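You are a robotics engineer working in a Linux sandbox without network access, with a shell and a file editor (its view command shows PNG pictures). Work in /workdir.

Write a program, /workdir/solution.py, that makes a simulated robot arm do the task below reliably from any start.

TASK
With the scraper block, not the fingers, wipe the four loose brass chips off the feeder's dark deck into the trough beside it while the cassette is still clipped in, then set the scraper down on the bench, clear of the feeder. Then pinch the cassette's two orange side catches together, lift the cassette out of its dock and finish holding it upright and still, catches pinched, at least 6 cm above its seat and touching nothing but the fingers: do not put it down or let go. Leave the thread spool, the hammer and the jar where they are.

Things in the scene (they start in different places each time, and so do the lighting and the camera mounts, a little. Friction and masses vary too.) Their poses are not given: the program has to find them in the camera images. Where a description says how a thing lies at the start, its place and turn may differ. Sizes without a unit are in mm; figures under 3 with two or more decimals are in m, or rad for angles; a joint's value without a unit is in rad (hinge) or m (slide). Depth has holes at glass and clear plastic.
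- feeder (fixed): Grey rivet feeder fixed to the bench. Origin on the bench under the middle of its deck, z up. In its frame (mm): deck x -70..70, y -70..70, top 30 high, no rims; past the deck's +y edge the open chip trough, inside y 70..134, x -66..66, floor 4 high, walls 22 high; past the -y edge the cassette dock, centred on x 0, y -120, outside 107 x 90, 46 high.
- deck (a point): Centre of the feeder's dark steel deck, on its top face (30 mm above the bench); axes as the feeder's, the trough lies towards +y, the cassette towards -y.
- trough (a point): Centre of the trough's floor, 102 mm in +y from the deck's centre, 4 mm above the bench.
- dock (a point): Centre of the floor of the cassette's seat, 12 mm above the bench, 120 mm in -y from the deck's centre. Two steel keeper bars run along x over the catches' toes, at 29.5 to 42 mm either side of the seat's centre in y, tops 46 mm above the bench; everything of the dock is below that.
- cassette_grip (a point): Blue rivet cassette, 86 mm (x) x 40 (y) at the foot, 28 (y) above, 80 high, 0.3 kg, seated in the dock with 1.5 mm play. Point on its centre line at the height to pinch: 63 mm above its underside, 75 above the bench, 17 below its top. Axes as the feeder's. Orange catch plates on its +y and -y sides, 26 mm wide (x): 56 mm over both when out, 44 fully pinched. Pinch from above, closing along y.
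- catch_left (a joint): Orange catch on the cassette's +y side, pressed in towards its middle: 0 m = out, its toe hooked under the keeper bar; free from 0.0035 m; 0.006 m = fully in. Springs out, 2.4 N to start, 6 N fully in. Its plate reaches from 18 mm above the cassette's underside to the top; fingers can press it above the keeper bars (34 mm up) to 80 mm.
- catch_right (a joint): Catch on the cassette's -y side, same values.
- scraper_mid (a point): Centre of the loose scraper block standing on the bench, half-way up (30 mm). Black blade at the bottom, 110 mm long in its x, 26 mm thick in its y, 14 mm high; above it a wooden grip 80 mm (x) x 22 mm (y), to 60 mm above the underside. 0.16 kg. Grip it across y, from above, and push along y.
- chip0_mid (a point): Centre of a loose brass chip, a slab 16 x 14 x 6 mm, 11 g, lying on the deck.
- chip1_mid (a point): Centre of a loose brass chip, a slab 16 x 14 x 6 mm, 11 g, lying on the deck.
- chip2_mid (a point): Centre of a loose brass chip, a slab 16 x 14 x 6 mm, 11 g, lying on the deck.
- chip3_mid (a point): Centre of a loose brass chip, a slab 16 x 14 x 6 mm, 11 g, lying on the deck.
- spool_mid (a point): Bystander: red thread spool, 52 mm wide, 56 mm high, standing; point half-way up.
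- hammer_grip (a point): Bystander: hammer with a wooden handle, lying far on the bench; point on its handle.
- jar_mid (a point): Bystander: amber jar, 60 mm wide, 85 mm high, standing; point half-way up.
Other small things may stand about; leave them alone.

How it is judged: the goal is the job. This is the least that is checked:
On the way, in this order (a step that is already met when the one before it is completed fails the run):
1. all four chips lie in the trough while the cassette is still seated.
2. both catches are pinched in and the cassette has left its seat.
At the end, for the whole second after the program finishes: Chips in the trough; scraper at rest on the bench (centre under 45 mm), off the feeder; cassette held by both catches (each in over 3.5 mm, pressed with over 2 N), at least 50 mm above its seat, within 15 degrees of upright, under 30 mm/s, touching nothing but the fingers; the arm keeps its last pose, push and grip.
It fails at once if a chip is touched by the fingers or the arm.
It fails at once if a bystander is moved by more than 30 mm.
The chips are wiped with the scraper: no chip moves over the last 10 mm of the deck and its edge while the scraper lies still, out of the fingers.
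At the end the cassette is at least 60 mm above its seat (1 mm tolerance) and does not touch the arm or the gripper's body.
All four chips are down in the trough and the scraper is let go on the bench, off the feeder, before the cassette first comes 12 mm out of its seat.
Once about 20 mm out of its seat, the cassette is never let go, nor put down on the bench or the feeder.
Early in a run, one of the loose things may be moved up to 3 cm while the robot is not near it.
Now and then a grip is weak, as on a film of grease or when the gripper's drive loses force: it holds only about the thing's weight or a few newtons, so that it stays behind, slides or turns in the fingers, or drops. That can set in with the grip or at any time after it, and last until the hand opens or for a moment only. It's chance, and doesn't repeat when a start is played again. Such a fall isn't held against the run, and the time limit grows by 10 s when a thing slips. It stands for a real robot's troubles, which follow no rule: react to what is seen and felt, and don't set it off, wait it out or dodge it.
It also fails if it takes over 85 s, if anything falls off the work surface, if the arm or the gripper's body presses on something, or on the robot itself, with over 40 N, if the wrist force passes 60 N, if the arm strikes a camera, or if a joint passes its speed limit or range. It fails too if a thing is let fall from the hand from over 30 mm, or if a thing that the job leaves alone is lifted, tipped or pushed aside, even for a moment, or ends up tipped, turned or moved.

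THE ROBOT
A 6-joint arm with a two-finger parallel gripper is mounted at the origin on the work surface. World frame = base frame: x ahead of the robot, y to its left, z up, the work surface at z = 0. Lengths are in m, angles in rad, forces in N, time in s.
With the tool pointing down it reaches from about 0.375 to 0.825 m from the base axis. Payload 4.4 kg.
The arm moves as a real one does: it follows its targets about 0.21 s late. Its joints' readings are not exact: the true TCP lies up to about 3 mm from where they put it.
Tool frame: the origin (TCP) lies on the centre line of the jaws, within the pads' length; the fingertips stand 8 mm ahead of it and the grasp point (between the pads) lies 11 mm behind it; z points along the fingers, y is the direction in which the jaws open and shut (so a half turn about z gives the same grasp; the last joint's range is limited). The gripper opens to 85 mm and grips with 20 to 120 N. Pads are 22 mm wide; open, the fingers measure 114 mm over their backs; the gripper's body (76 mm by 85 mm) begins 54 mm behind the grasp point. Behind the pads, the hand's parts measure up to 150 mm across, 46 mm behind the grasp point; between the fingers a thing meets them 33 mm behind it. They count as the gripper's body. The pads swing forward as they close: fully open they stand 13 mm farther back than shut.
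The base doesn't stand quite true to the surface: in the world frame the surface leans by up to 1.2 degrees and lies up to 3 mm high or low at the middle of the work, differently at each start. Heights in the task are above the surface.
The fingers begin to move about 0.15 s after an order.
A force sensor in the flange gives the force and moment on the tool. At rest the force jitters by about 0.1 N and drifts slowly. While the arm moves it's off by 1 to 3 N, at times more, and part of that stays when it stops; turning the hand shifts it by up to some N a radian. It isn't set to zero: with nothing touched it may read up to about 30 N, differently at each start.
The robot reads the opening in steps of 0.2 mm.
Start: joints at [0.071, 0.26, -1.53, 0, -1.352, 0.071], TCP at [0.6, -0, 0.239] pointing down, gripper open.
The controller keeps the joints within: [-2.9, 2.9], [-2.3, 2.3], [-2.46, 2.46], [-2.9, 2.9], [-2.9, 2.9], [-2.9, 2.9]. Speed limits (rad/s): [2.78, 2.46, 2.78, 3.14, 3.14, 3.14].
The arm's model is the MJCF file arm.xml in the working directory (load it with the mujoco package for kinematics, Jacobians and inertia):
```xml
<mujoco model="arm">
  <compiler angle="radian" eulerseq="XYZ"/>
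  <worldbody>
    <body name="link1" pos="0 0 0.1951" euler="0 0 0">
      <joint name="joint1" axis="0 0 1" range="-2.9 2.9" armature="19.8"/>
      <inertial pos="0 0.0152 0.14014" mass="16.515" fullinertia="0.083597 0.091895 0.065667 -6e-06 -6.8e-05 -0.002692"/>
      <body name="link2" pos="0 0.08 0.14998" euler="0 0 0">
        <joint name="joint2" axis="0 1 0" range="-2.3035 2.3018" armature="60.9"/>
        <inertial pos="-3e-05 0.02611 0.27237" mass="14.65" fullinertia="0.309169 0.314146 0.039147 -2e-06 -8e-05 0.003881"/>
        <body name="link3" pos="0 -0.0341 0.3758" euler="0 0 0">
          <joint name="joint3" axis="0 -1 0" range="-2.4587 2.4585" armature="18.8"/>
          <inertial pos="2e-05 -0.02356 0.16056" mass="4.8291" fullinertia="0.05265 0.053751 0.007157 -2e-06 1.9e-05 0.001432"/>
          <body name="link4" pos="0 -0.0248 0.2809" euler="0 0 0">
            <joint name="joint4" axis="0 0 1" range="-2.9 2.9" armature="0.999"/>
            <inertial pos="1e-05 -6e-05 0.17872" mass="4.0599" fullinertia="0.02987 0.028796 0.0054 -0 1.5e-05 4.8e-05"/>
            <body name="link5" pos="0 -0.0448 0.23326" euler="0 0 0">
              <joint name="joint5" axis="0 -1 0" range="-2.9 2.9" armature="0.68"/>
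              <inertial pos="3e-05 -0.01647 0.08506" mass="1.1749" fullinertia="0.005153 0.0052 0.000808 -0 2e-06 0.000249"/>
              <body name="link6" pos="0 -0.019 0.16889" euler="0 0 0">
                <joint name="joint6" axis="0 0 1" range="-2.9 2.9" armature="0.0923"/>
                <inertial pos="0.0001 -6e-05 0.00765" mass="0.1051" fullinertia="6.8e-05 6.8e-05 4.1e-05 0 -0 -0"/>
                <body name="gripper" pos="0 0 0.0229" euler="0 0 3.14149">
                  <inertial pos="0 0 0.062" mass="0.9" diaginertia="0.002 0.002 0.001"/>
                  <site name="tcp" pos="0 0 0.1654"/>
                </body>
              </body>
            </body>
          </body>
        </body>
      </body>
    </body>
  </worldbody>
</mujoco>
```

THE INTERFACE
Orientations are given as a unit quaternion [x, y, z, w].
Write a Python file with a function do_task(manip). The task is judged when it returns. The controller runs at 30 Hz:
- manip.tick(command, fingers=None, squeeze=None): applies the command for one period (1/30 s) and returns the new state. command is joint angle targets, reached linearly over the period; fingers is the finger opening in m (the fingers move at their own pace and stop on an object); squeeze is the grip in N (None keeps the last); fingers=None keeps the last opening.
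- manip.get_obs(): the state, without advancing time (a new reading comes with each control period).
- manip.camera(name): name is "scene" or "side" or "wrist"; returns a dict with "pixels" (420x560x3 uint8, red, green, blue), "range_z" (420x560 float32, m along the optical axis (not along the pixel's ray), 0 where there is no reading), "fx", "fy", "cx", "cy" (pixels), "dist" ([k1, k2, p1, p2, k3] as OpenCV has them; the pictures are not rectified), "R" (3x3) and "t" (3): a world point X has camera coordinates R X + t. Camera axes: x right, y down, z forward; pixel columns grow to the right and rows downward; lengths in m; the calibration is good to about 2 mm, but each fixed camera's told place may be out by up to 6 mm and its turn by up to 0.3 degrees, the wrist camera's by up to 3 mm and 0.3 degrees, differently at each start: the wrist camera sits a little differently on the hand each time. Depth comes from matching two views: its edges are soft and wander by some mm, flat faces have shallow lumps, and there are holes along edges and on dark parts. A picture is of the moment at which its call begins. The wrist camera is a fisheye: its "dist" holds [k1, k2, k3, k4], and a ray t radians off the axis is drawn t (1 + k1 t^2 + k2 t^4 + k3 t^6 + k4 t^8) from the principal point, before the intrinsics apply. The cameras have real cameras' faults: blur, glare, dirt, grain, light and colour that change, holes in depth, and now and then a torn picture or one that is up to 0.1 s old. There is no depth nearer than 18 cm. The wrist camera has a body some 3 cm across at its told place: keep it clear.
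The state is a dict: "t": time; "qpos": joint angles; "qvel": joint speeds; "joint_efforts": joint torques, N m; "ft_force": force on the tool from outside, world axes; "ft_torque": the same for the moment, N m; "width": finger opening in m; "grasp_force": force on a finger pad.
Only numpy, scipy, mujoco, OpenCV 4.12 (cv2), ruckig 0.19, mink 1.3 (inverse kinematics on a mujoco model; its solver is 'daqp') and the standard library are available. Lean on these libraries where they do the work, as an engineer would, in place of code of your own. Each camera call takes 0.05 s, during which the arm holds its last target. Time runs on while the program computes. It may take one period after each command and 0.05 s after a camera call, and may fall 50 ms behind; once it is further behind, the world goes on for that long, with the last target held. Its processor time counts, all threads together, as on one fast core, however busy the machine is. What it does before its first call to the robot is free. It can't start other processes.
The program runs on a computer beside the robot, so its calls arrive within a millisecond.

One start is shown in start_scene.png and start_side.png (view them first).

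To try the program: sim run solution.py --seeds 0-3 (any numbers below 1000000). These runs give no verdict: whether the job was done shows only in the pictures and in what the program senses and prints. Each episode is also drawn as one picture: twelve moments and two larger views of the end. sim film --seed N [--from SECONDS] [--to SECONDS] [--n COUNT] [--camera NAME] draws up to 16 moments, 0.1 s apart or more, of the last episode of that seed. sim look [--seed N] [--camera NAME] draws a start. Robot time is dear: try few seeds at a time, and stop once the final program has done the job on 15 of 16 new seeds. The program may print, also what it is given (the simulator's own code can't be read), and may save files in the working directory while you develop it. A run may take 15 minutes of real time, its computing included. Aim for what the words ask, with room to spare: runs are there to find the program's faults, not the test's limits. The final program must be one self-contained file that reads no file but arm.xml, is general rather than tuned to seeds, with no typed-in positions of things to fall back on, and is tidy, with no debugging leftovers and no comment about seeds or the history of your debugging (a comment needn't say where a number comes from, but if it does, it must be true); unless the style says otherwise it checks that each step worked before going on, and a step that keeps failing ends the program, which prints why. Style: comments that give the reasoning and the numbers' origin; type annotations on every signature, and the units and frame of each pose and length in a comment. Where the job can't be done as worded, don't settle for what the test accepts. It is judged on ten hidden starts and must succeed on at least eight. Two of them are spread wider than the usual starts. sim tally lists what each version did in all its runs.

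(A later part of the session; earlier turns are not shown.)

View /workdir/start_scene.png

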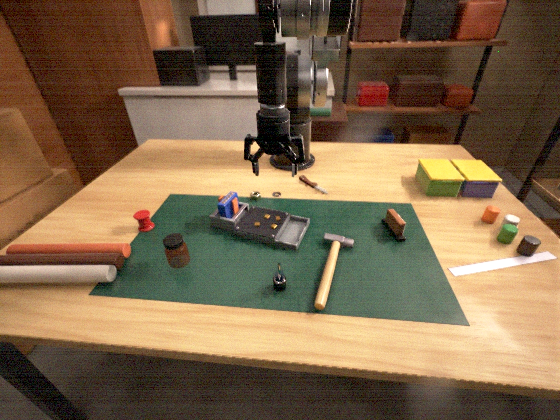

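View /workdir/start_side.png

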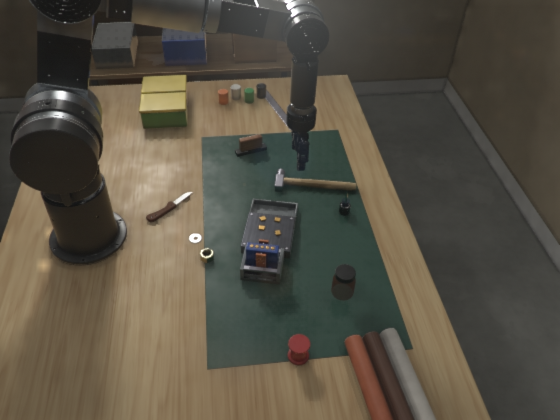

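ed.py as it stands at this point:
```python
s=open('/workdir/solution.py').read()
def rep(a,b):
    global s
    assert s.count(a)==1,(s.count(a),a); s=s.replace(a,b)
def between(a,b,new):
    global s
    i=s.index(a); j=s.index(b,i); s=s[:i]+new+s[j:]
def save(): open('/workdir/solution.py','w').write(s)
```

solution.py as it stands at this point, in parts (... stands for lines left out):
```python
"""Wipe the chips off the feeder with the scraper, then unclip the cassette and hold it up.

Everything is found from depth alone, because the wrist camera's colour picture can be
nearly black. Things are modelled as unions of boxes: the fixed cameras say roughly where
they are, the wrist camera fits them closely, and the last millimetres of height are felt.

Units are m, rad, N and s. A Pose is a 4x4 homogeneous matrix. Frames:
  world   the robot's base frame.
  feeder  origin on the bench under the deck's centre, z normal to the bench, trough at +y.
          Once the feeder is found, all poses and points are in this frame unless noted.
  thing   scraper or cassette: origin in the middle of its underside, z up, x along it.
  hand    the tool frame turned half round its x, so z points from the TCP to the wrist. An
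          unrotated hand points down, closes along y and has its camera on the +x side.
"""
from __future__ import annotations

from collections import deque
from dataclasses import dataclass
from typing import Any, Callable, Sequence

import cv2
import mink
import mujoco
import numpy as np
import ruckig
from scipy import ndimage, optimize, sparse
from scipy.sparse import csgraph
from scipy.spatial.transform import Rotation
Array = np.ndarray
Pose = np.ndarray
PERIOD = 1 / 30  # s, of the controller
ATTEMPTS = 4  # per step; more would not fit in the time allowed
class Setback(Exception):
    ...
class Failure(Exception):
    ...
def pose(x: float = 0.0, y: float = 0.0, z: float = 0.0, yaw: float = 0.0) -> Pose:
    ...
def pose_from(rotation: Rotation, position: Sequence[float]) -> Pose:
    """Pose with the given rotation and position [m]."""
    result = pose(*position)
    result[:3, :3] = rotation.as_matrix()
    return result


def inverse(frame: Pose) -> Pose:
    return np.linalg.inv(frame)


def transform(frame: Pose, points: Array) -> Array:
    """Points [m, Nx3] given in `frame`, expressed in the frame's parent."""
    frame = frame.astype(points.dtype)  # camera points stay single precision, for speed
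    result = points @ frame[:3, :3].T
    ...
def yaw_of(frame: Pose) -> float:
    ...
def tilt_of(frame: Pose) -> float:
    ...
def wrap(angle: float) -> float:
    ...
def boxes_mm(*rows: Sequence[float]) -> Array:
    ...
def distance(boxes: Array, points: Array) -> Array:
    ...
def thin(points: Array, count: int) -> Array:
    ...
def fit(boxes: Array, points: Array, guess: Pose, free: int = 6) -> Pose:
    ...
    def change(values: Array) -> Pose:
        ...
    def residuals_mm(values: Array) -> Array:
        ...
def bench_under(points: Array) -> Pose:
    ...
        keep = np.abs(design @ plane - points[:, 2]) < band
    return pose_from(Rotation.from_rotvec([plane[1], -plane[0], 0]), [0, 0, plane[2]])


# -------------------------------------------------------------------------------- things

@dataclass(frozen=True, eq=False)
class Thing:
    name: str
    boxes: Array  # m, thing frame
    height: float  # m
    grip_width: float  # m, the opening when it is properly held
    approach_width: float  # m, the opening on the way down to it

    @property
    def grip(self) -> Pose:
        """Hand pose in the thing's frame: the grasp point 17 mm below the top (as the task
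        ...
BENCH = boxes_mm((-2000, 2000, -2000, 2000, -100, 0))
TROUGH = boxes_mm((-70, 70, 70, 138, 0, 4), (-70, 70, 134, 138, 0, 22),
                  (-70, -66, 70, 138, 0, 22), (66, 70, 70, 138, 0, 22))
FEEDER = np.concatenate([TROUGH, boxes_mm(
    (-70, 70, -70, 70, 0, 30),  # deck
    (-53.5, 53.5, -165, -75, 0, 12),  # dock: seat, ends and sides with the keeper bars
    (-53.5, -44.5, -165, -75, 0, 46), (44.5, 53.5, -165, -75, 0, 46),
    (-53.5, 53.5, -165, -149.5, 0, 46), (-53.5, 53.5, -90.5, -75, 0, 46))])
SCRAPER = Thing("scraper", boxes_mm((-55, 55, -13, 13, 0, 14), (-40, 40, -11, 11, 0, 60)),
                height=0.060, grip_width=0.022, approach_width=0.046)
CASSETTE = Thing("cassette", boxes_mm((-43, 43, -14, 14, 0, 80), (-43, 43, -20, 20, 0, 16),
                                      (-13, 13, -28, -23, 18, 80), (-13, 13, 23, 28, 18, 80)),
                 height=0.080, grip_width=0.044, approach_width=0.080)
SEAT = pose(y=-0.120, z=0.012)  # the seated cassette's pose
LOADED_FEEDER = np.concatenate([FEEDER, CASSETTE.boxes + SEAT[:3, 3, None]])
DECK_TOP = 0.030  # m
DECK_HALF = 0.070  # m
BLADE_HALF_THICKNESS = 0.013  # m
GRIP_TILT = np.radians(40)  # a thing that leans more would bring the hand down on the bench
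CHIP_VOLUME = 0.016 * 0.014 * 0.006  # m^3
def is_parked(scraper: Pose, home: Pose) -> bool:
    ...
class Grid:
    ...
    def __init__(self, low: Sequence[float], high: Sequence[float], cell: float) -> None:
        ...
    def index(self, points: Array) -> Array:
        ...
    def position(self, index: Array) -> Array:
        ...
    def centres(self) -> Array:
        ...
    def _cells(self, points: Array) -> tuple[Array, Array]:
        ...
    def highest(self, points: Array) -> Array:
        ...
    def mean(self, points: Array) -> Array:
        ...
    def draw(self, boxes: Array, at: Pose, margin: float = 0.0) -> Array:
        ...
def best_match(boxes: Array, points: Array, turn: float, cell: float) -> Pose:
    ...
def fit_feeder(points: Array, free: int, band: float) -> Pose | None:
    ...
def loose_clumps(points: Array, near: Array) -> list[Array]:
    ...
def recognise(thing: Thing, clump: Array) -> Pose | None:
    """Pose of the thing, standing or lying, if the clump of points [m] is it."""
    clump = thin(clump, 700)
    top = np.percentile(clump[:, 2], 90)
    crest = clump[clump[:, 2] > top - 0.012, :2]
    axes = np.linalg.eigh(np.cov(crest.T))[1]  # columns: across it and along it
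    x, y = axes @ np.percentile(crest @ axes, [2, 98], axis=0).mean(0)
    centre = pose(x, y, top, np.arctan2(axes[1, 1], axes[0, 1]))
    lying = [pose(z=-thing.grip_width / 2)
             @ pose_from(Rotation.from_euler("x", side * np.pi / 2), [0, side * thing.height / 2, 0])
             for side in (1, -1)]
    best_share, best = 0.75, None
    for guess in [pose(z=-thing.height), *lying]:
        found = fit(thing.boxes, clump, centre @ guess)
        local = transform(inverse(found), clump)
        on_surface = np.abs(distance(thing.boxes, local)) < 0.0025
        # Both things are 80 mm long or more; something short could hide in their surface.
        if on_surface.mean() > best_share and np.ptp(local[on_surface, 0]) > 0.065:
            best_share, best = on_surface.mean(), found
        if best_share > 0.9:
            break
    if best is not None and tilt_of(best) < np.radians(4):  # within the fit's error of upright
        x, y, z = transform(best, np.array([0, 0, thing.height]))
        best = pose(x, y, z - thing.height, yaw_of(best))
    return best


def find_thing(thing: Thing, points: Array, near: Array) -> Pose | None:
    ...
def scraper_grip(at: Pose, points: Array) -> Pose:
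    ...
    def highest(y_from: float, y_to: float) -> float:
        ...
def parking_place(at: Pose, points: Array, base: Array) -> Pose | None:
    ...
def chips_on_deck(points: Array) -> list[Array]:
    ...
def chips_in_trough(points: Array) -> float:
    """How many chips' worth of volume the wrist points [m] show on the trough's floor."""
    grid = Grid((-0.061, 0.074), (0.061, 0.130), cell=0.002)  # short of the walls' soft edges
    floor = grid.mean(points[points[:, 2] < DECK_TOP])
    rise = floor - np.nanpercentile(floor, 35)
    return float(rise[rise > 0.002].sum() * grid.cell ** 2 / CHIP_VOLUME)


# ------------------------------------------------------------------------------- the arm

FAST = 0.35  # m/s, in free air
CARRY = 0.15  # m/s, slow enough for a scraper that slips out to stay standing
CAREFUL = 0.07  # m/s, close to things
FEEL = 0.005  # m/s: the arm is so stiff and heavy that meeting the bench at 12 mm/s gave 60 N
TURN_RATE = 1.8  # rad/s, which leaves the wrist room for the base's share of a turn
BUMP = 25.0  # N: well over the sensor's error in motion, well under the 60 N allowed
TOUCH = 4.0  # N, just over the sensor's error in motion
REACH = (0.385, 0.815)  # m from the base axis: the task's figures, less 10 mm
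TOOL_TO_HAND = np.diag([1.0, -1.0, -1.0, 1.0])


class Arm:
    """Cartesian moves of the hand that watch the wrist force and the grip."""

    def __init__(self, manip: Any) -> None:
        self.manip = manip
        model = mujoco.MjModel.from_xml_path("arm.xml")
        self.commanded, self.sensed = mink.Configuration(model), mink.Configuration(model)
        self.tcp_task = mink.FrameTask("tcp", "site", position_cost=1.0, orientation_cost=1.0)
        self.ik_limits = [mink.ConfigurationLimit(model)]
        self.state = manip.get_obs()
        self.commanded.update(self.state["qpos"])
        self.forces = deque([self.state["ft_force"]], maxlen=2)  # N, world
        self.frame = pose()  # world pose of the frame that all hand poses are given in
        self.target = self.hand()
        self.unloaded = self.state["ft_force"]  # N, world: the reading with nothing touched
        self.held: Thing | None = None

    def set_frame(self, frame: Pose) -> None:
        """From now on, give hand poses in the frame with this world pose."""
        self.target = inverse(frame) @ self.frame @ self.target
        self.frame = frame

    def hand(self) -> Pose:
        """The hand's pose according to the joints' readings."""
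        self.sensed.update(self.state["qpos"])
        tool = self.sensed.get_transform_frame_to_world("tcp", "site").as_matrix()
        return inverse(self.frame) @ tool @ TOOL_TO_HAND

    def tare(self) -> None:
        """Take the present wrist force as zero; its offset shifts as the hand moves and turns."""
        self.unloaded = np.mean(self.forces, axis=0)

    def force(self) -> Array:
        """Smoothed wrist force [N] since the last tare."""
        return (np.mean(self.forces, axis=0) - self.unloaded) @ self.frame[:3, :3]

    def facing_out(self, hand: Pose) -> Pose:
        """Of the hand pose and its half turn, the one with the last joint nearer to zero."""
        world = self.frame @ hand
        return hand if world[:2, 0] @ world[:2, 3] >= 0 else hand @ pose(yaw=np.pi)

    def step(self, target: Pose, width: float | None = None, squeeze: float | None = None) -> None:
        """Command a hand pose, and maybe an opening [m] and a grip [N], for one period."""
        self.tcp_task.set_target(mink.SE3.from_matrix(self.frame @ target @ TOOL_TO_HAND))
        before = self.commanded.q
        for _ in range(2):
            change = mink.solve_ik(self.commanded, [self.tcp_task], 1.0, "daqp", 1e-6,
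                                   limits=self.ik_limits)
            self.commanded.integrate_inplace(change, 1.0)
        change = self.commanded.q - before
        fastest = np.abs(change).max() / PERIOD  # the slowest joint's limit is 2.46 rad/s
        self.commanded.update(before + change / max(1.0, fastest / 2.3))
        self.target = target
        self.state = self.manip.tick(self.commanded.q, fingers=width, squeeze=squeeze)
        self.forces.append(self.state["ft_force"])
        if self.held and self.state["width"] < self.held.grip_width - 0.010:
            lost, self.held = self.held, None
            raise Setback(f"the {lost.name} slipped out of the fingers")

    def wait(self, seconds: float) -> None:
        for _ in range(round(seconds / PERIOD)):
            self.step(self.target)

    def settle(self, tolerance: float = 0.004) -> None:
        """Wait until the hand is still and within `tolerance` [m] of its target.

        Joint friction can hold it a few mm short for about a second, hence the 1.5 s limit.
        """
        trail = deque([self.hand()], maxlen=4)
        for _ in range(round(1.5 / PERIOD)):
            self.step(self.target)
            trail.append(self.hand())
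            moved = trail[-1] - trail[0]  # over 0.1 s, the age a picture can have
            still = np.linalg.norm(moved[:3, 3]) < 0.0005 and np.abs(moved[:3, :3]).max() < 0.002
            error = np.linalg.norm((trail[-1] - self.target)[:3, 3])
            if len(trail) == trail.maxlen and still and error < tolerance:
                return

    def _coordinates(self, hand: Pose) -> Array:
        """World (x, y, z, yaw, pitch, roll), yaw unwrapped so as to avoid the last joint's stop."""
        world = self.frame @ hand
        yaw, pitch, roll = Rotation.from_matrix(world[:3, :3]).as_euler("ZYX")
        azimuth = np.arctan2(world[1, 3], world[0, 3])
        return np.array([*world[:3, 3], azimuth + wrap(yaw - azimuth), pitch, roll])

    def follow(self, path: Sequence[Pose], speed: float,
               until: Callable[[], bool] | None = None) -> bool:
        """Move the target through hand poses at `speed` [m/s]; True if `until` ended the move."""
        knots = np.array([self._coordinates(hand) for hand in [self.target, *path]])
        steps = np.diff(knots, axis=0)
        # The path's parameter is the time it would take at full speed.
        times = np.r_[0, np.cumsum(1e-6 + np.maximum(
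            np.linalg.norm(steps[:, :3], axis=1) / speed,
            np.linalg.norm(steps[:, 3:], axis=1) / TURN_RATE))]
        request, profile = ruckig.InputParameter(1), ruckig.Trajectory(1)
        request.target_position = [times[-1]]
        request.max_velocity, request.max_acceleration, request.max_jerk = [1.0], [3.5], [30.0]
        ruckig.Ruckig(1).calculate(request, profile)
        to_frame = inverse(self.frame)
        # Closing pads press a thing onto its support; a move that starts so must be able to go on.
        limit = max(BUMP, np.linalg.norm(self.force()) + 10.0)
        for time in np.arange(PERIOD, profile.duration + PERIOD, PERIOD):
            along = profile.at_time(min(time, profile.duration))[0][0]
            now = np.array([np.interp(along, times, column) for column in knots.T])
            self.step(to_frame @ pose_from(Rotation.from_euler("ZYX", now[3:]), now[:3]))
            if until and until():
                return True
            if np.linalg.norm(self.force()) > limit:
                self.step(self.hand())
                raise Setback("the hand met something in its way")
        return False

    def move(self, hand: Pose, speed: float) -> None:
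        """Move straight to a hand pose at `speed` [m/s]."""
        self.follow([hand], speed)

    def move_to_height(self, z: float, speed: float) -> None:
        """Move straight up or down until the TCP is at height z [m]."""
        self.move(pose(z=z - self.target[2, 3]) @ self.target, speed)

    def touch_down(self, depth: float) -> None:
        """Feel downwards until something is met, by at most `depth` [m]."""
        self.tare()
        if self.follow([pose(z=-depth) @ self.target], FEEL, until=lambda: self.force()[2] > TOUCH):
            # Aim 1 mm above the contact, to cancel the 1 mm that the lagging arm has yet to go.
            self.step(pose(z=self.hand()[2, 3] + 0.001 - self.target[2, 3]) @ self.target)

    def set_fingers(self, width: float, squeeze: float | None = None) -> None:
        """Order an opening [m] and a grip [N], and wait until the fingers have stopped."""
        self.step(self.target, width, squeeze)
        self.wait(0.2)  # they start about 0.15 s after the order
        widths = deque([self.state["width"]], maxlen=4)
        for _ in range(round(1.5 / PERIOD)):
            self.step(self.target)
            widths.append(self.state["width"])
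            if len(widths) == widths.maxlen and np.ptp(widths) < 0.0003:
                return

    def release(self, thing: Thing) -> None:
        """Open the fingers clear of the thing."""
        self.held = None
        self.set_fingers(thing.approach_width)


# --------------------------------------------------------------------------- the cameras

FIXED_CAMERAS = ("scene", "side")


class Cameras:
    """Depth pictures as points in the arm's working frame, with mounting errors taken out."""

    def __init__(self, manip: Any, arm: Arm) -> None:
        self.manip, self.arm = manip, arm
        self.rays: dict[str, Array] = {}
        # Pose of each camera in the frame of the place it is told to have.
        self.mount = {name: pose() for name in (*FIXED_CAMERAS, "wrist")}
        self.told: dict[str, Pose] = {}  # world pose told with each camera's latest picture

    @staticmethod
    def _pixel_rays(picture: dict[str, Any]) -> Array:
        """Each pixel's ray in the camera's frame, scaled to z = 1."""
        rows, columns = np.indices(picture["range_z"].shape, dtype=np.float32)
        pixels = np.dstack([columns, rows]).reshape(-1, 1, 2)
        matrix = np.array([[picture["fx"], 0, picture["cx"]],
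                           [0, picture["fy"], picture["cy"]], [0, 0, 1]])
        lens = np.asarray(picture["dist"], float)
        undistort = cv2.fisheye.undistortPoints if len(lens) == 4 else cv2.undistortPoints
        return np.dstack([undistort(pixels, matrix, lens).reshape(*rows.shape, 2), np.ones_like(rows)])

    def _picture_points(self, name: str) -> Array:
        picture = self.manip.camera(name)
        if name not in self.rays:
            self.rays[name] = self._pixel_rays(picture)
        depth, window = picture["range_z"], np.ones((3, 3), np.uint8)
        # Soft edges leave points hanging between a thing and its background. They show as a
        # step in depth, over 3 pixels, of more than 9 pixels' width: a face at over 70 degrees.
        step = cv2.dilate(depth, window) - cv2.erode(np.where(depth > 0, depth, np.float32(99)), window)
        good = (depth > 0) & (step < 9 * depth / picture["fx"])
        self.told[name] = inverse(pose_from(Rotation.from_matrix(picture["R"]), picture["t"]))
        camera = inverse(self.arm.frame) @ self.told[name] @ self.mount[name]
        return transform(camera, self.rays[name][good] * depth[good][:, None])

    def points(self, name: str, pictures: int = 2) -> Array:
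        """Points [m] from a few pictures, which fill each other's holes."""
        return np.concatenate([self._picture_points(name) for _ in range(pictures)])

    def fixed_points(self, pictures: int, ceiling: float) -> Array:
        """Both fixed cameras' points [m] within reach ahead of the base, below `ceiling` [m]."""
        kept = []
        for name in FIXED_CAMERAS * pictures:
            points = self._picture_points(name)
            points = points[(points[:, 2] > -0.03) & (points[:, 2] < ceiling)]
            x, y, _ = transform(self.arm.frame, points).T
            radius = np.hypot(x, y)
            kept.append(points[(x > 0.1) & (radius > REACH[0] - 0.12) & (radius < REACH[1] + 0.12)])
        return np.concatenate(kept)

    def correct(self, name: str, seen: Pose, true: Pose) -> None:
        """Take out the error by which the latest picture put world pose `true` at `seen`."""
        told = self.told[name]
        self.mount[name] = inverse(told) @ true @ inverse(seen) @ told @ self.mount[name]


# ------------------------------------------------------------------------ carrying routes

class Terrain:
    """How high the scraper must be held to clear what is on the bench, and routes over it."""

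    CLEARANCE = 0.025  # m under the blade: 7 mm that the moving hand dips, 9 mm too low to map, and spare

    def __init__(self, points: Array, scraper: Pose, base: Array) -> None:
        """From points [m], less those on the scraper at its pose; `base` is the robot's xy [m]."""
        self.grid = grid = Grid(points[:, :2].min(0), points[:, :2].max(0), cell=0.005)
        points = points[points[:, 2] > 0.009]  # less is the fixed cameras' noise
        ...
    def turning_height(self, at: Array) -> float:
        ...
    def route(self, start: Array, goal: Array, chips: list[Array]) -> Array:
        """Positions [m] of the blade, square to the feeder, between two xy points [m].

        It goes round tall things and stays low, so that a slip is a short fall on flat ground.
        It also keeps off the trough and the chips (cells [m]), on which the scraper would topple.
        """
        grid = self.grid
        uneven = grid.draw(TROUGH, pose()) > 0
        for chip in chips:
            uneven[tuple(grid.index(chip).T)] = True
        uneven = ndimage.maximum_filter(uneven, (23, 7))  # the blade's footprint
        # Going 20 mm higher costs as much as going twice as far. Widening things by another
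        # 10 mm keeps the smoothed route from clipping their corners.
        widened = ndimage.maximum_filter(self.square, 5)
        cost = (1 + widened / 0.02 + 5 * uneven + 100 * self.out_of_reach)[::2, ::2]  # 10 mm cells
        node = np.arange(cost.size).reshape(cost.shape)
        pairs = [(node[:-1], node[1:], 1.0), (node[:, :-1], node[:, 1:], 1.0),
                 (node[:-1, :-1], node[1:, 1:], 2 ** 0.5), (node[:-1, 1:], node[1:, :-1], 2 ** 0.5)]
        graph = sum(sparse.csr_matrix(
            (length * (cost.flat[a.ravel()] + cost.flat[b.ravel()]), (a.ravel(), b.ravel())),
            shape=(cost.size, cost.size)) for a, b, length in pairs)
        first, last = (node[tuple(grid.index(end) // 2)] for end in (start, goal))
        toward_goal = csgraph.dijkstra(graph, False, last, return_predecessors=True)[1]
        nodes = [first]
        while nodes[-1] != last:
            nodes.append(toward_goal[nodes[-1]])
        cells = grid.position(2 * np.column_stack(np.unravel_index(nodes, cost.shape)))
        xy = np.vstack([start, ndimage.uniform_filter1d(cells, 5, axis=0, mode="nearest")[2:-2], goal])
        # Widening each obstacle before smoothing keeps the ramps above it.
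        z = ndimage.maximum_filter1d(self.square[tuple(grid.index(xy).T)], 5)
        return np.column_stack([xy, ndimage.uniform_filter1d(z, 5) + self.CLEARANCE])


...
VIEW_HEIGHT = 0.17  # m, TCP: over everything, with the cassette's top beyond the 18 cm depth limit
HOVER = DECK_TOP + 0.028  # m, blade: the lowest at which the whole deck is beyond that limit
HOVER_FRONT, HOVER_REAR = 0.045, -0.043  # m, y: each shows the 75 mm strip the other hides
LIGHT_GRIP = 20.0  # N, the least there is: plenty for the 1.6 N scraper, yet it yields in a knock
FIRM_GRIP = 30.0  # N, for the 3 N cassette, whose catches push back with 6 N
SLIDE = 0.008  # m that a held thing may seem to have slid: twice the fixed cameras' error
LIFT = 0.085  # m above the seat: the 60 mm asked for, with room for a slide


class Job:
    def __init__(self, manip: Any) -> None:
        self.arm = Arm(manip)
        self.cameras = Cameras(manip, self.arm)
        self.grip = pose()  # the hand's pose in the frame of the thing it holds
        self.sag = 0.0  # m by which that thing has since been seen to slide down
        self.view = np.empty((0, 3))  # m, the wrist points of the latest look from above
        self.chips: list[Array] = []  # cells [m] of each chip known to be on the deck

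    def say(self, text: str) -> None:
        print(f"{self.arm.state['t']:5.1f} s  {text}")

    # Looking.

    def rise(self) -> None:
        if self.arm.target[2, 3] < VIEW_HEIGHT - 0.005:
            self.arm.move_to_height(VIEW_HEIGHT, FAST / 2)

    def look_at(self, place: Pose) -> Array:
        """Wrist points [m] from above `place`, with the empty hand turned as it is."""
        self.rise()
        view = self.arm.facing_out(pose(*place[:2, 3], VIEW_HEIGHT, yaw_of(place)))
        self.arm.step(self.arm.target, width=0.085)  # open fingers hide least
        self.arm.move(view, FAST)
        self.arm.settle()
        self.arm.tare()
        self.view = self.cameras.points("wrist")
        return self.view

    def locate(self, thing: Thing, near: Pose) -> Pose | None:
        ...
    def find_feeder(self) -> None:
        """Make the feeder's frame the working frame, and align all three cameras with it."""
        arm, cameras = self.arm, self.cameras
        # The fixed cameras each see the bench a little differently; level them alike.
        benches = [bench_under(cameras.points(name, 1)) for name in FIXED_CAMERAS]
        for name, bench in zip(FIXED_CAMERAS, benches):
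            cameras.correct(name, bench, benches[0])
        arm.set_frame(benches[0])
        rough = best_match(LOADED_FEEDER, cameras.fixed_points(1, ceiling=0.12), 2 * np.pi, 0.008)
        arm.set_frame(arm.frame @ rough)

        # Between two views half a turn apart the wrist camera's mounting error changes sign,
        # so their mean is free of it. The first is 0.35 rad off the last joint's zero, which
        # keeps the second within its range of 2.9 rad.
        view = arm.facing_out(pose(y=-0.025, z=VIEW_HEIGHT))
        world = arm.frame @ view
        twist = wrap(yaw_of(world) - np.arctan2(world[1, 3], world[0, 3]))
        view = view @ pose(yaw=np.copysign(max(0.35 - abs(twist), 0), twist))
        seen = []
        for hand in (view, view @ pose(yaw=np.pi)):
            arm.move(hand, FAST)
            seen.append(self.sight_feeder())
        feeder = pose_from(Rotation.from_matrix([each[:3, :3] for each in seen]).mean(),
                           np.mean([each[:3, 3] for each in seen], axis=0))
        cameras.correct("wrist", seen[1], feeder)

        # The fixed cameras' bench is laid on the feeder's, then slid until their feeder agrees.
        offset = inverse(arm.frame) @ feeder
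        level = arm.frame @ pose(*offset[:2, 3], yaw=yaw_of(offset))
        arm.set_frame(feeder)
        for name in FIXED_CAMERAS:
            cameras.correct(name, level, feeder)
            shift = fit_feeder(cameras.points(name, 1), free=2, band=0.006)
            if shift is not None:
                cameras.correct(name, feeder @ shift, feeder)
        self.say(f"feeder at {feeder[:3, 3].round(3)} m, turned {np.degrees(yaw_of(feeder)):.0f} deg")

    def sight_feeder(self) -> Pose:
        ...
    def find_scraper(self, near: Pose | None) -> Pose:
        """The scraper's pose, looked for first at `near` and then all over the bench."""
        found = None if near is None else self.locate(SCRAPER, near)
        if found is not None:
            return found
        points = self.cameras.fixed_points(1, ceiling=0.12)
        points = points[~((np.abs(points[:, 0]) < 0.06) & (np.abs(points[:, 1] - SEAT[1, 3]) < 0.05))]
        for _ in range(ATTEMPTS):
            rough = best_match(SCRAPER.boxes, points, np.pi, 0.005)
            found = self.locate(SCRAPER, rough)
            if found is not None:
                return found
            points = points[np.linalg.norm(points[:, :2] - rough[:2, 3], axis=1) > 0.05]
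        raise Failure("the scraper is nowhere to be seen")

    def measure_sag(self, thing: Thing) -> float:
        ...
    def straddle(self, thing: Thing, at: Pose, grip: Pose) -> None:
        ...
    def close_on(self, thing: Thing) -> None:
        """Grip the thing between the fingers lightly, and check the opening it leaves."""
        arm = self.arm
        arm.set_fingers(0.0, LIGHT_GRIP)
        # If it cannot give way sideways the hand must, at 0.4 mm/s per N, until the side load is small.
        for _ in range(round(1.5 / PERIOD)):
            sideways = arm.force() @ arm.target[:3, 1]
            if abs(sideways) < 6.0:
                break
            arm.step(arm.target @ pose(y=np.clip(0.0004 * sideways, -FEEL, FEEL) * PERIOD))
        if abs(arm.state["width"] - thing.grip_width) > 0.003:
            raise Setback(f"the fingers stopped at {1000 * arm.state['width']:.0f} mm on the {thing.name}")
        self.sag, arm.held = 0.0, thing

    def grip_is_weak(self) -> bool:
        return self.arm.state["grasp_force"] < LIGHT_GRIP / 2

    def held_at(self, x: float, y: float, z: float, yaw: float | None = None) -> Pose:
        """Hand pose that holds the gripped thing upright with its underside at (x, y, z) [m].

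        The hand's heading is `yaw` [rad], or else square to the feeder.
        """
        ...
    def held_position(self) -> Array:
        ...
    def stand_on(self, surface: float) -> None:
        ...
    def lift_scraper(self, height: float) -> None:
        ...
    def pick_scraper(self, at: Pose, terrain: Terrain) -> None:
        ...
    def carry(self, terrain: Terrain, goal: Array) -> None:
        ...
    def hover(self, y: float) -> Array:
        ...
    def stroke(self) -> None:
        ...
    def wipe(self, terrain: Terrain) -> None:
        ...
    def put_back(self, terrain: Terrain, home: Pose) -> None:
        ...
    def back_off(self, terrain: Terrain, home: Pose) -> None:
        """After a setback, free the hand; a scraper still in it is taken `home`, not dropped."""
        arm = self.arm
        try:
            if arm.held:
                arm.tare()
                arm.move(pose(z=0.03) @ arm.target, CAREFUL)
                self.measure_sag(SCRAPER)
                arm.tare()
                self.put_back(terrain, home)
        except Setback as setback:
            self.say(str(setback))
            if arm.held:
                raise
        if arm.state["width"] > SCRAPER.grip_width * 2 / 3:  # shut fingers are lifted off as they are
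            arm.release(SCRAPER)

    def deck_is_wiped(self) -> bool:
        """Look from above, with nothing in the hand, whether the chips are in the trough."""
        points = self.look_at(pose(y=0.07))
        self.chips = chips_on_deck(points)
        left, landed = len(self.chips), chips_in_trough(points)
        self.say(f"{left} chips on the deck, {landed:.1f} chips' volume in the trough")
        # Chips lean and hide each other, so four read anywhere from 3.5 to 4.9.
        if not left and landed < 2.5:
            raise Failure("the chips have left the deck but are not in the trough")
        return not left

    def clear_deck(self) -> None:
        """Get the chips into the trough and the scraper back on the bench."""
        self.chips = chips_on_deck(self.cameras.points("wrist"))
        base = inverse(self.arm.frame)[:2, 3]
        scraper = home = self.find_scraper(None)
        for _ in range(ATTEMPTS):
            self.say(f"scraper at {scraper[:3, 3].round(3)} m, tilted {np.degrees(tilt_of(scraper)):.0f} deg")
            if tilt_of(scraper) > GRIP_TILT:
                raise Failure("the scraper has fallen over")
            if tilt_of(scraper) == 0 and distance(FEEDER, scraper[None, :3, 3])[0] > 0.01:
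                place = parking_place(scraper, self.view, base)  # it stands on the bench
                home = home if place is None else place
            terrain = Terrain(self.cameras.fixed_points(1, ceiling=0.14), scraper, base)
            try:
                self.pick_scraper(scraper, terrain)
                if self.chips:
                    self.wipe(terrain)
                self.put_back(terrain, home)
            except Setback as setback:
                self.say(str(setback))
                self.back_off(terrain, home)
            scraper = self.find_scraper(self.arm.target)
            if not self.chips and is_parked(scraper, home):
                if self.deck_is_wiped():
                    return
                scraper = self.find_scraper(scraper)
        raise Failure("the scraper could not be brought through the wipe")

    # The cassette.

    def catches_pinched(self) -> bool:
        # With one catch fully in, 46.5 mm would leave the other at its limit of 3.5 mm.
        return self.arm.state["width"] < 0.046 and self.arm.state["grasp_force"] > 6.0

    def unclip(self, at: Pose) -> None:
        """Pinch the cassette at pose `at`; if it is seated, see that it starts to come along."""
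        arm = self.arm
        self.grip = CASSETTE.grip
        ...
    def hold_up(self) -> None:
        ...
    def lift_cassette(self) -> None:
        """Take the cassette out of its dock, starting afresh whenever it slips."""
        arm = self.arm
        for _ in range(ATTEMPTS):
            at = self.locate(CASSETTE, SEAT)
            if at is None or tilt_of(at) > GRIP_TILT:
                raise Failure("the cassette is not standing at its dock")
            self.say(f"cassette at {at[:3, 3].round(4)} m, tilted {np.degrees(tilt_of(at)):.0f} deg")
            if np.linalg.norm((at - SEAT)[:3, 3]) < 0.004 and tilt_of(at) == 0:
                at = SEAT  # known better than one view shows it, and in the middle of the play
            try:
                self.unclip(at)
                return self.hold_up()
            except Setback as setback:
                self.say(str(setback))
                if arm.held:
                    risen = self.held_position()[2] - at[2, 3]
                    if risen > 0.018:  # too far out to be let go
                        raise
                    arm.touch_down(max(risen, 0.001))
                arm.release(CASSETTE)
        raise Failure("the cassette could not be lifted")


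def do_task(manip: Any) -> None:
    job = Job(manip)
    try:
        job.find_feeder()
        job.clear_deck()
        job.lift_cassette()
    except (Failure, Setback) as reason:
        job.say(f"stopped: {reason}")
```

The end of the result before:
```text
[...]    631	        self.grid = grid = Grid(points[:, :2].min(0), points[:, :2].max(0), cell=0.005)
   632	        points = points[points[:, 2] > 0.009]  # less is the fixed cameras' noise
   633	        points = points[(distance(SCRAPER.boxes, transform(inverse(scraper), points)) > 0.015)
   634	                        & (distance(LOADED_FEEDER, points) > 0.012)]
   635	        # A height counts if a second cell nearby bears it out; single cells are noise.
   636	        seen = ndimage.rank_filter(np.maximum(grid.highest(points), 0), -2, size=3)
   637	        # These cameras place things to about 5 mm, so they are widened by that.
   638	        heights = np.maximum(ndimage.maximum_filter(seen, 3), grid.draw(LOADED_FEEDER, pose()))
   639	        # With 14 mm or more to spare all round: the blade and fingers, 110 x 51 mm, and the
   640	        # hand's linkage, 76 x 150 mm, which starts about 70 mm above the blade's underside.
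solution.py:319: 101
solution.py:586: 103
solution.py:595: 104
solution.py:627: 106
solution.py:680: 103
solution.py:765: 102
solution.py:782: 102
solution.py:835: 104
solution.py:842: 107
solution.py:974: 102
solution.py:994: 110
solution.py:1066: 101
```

```bash
cd /workdir; python - <<'E'
from ed import *
import ed
rep("from __future__ import annotations\n\n","")
rep("they are, the wrist camera fits them closely, and the last millimetres of height are felt.","they are, the wrist camera fits them closely, and the wrist force guards every move. After a\nslip the hand backs off, finds the thing again and takes a new grip.")
rep("12 mm/s gave 60 N","12 mm/s makes 60 N")
rep("CARRY = 0.15  # m/s, slow enough for a scraper that slips out to stay standing","CARRY = 0.15  # m/s, slow so that a scraper that slips out is likely to stay standing")
rep("def inverse(frame: Pose) -> Pose:\n",'def inverse(frame: Pose) -> Pose:\n    """Pose of the parent in the given frame."""\n')
rep("class Thing:\n",'class Thing:\n    """Something to be gripped from above, across its y."""\n\n')
rep("    def wait(self, seconds: float) -> None:\n",'    def wait(self, seconds: float) -> None:\n        """Hold the target."""\n')
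rep('''        return np.dstack([undistort(pixels, matrix, lens).reshape(*rows.shape, 2), np.ones_like(rows)])
''','''        slopes = undistort(pixels, matrix, lens).reshape(*rows.shape, 2)
        return np.dstack([slopes, np.ones_like(rows)])
''')
rep("    def _picture_points(self, name: str) -> Array:\n",'    def _picture_points(self, name: str) -> Array:\n        """Points [m] from one new picture."""\n')
rep('''        step = cv2.dilate(depth, window) - cv2.erode(np.where(depth > 0, depth, np.float32(99)), window)
        good = (depth > 0) & (step < 9 * depth / picture["fx"])
''','''        nearest = cv2.erode(np.where(depth > 0, depth, np.float32(99)), window)  # holes aside
        good = (depth > 0) & (cv2.dilate(depth, window) - nearest < 9 * depth / picture["fx"])
''')
rep("    CLEARANCE = 0.025  # m under the blade: 7 mm that the moving hand dips, 9 mm too low to map, and spare","    # m under the blade: the moving hand dips by about 7 mm, and things under 9 mm go unmapped.\n    CLEARANCE = 0.025")
rep('''        xy = np.vstack([start, ndimage.uniform_filter1d(cells, 5, axis=0, mode="nearest")[2:-2], goal])
''','''        smooth = ndimage.uniform_filter1d(cells, 5, axis=0, mode="nearest")
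        xy = np.vstack([start, smooth[2:-2], goal])
''')
rep('''    lying = [pose(z=-thing.grip_width / 2)
             @ pose_from(Rotation.from_euler("x", side * np.pi / 2), [0, side * thing.height / 2, 0])
             for side in (1, -1)]
''','''    lying = [pose_from(Rotation.from_euler("x", side * np.pi / 2),
                       [0, side * thing.height / 2, -thing.grip_width / 2]) for side in (1, -1)]
''')
rep('''        self.say(f"feeder at {feeder[:3, 3].round(3)} m, turned {np.degrees(yaw_of(feeder)):.0f} deg")
''','''        self.report("feeder (world frame)", feeder)
''')
rep('''            self.say(f"scraper at {scraper[:3, 3].round(3)} m, tilted {np.degrees(tilt_of(scraper)):.0f} deg")
''' .replace("\n","\n"),'''            self.report("scraper", scraper)
''')
rep('''            self.say(f"cassette at {at[:3, 3].round(4)} m, tilted {np.degrees(tilt_of(at)):.0f} deg")
''','''            self.report("cassette", at)
''')
rep('''    def say(self, text: str) -> None:
        print(f"{self.arm.state['t']:5.1f} s  {text}")
''','''    def say(self, text: str) -> None:
        """Print a line of progress."""
        print(f"{self.arm.state['t']:5.1f} s  {text}")

    def report(self, name: str, at: Pose) -> None:
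        """Print the pose at which something was found."""
        x, y, z = 1000 * at[:3, 3]
        self.say(f"{name} at ({x:.0f}, {y:.0f}, {z:.0f}) mm, turned {np.degrees(yaw_of(at)):.0f} "
                 f"and tilted {np.degrees(tilt_of(at)):.0f} degrees")
''')
rep("class Job:\n",'class Job:\n    """The steps of the task."""\n\n')
rep("    def rise(self) -> None:\n        if self.arm.target[2, 3] < VIEW_HEIGHT - 0.005:\n            self.arm.move_to_height(VIEW_HEIGHT, FAST / 2)\n\n","")
rep("        self.rise()\n","        self.arm.move(pose(z=VIEW_HEIGHT - self.arm.target[2, 3]) @ self.arm.target, FAST / 2)\n")
between("    def move_to_height","    def touch_down","")
rep('''"""Wrist points [m] from above `place`, with the empty hand turned as it is."""''','''"""Wrist points [m] from above the pose `place`; the empty hand first goes straight up."""''')
rep('''        points = points[~((np.abs(points[:, 0]) < 0.06) & (np.abs(points[:, 1] - SEAT[1, 3]) < 0.05))]
''','''        x, y, _ = (points - SEAT[:3, 3]).T
        points = points[(np.abs(x) > 0.06) | (np.abs(y) > 0.05)]  # the cassette is much like it
''')
rep('''        # If it cannot give way sideways the hand must, at 0.4 mm/s per N, until the side load is small.
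''','''        # If it cannot give way sideways, the hand does so at 0.4 mm/s per N of side load.
''')
rep('''        if abs(arm.state["width"] - thing.grip_width) > 0.003:
            raise Setback(f"the fingers stopped at {1000 * arm.state['width']:.0f} mm on the {thing.name}")
''','''        width = arm.state["width"]
        if abs(width - thing.grip_width) > 0.004:  # the catches' stops give by up to 2.5 mm
            raise Setback(f"the fingers stopped at {1000 * width:.0f} mm on the {thing.name}")
''')
rep("    def grip_is_weak(self) -> bool:\n",'    def grip_is_weak(self) -> bool:\n        """Whether the pads press with less than half the least force that is ever ordered."""\n')
rep("    def catches_pinched(self) -> bool:\n",'    def catches_pinched(self) -> bool:\n        """Whether the fingers hold both catches in, against their 6 N springs."""\n')
rep('''        if arm.state["width"] > SCRAPER.grip_width * 2 / 3:  # shut fingers are lifted off as they are
''','''        # Fingers that have shut above it are lifted off as they are.
        if arm.state["width"] > SCRAPER.grip_width * 2 / 3:
''')
rep('''            if tilt_of(scraper) == 0 and distance(FEEDER, scraper[None, :3, 3])[0] > 0.01:
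                place = parking_place(scraper, self.view, base)  # it stands on the bench
''','''            # While it stands on the bench, the view of it also shows where to put it afterwards.
            if tilt_of(scraper) == 0 and distance(FEEDER, scraper[None, :3, 3])[0] > 0.01:
                place = parking_place(scraper, self.view, base)
''')
rep("        # Chips lean and hide each other, so four read anywhere from 3.5 to 4.9.","        # Chips lean on and hide each other, so the volume can be out by nearly one chip.")
rep("def do_task(manip: Any) -> None:\n",'def do_task(manip: Any) -> None:\n    """Do the job, or print why it could not be done."""\n')
save()
E
awk 'length>100{print FNR": "$0}' solution.py; grep -n "DBG\|seed" solution.py; time sim run solution.py --seeds 100-103
```

```text
seed 100: ran (60.23 s, 1.13 s of it while the program computed)
  peaks (forces smoothed over 0.04 s; joint_speed as a share of its limit): {'wrist_N': 27.61, 'joint_speed': 0.57}
  printed:
      5.5 s  feeder (world frame) at (654, -61, -2) mm, turned -16 and tilted 1 degrees
      9.2 s  scraper at (0, -379, -2) mm, turned -164 and tilted 0 degrees
     45.0 s  0 chips on the deck, 4.5 chips' volume in the trough
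     46.8 s  cassette at (-1, -118, 12) mm, turned 178 and tilted 0 degrees
     58.9 s  holding the cassette 85 mm above its seat
seed 101: ran (52.13 s, 1.32 s of it while the program computed)
  peaks (forces smoothed over 0.04 s; joint_speed as a share of its limit): {'wrist_N': 10.05, 'joint_speed': 0.7}
  printed:
      5.6 s  feeder (world frame) at (478, 58, -3) mm, turned 3 and tilted 1 degrees
      9.0 s  scraper at (52, 357, 1) mm, turned 175 and tilted 0 degrees
     40.4 s  0 chips on the deck, 3.7 chips' volume in the trough
     41.9 s  cassette at (-1, -120, 12) mm, turned -179 and tilted 0 degrees
     50.8 s  holding the cassette 89 mm above its seat
seed 102: ran (58.38 s, 1.44 s of it while the program computed)
  peaks (forces smoothed over 0.04 s; joint_speed as a share of its limit): {'wrist_N': 10.04, 'joint_speed': 0.58}
  printed:
      5.9 s  feeder (world frame) at (506, 129, -4) mm, turned -7 and tilted 0 degrees
      9.9 s  scraper at (-60, -525, -3) mm, turned 165 and tilted 0 degrees
     46.5 s  0 chips on the deck, 3.9 chips' volume in the trough
     48.2 s  cassette at (-1, -118, 12) mm, turned 178 and tilted 0 degrees
     57.1 s  holding the cassette 85 mm above its seat
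seed 103: ran (53.15 s, 1.28 s of it while the program computed)
  peaks (forces smoothed over 0.04 s; joint_speed as a share of its limit): {'wrist_N': 21.51, 'joint_speed': 0.6}
  printed:
      5.0 s  feeder (world frame) at (545, 21, -3) mm, turned 13 and tilted 0 degrees
      8.6 s  scraper at (47, 311, 1) mm, turned 125 and tilted 0 degrees
     40.3 s  0 chips on the deck, 4.2 chips' volume in the trough
     42.2 s  cassette at (-1, -119, 12) mm, turned 179 and tilted 0 degrees
     51.9 s  holding the cassette 85 mm above its seat
seed 100 drawn, picture: /workdir/pics/film_29_100.png
seed 101 drawn, picture: /workdir/pics/film_29_101.png
seed 102 drawn, picture: /workdir/pics/film_29_102.png
seed 103 drawn, picture: /workdir/pics/film_29_103.png
4 run

real	2m8.846s
user	0m0.033s
sys	0m0.016s
```

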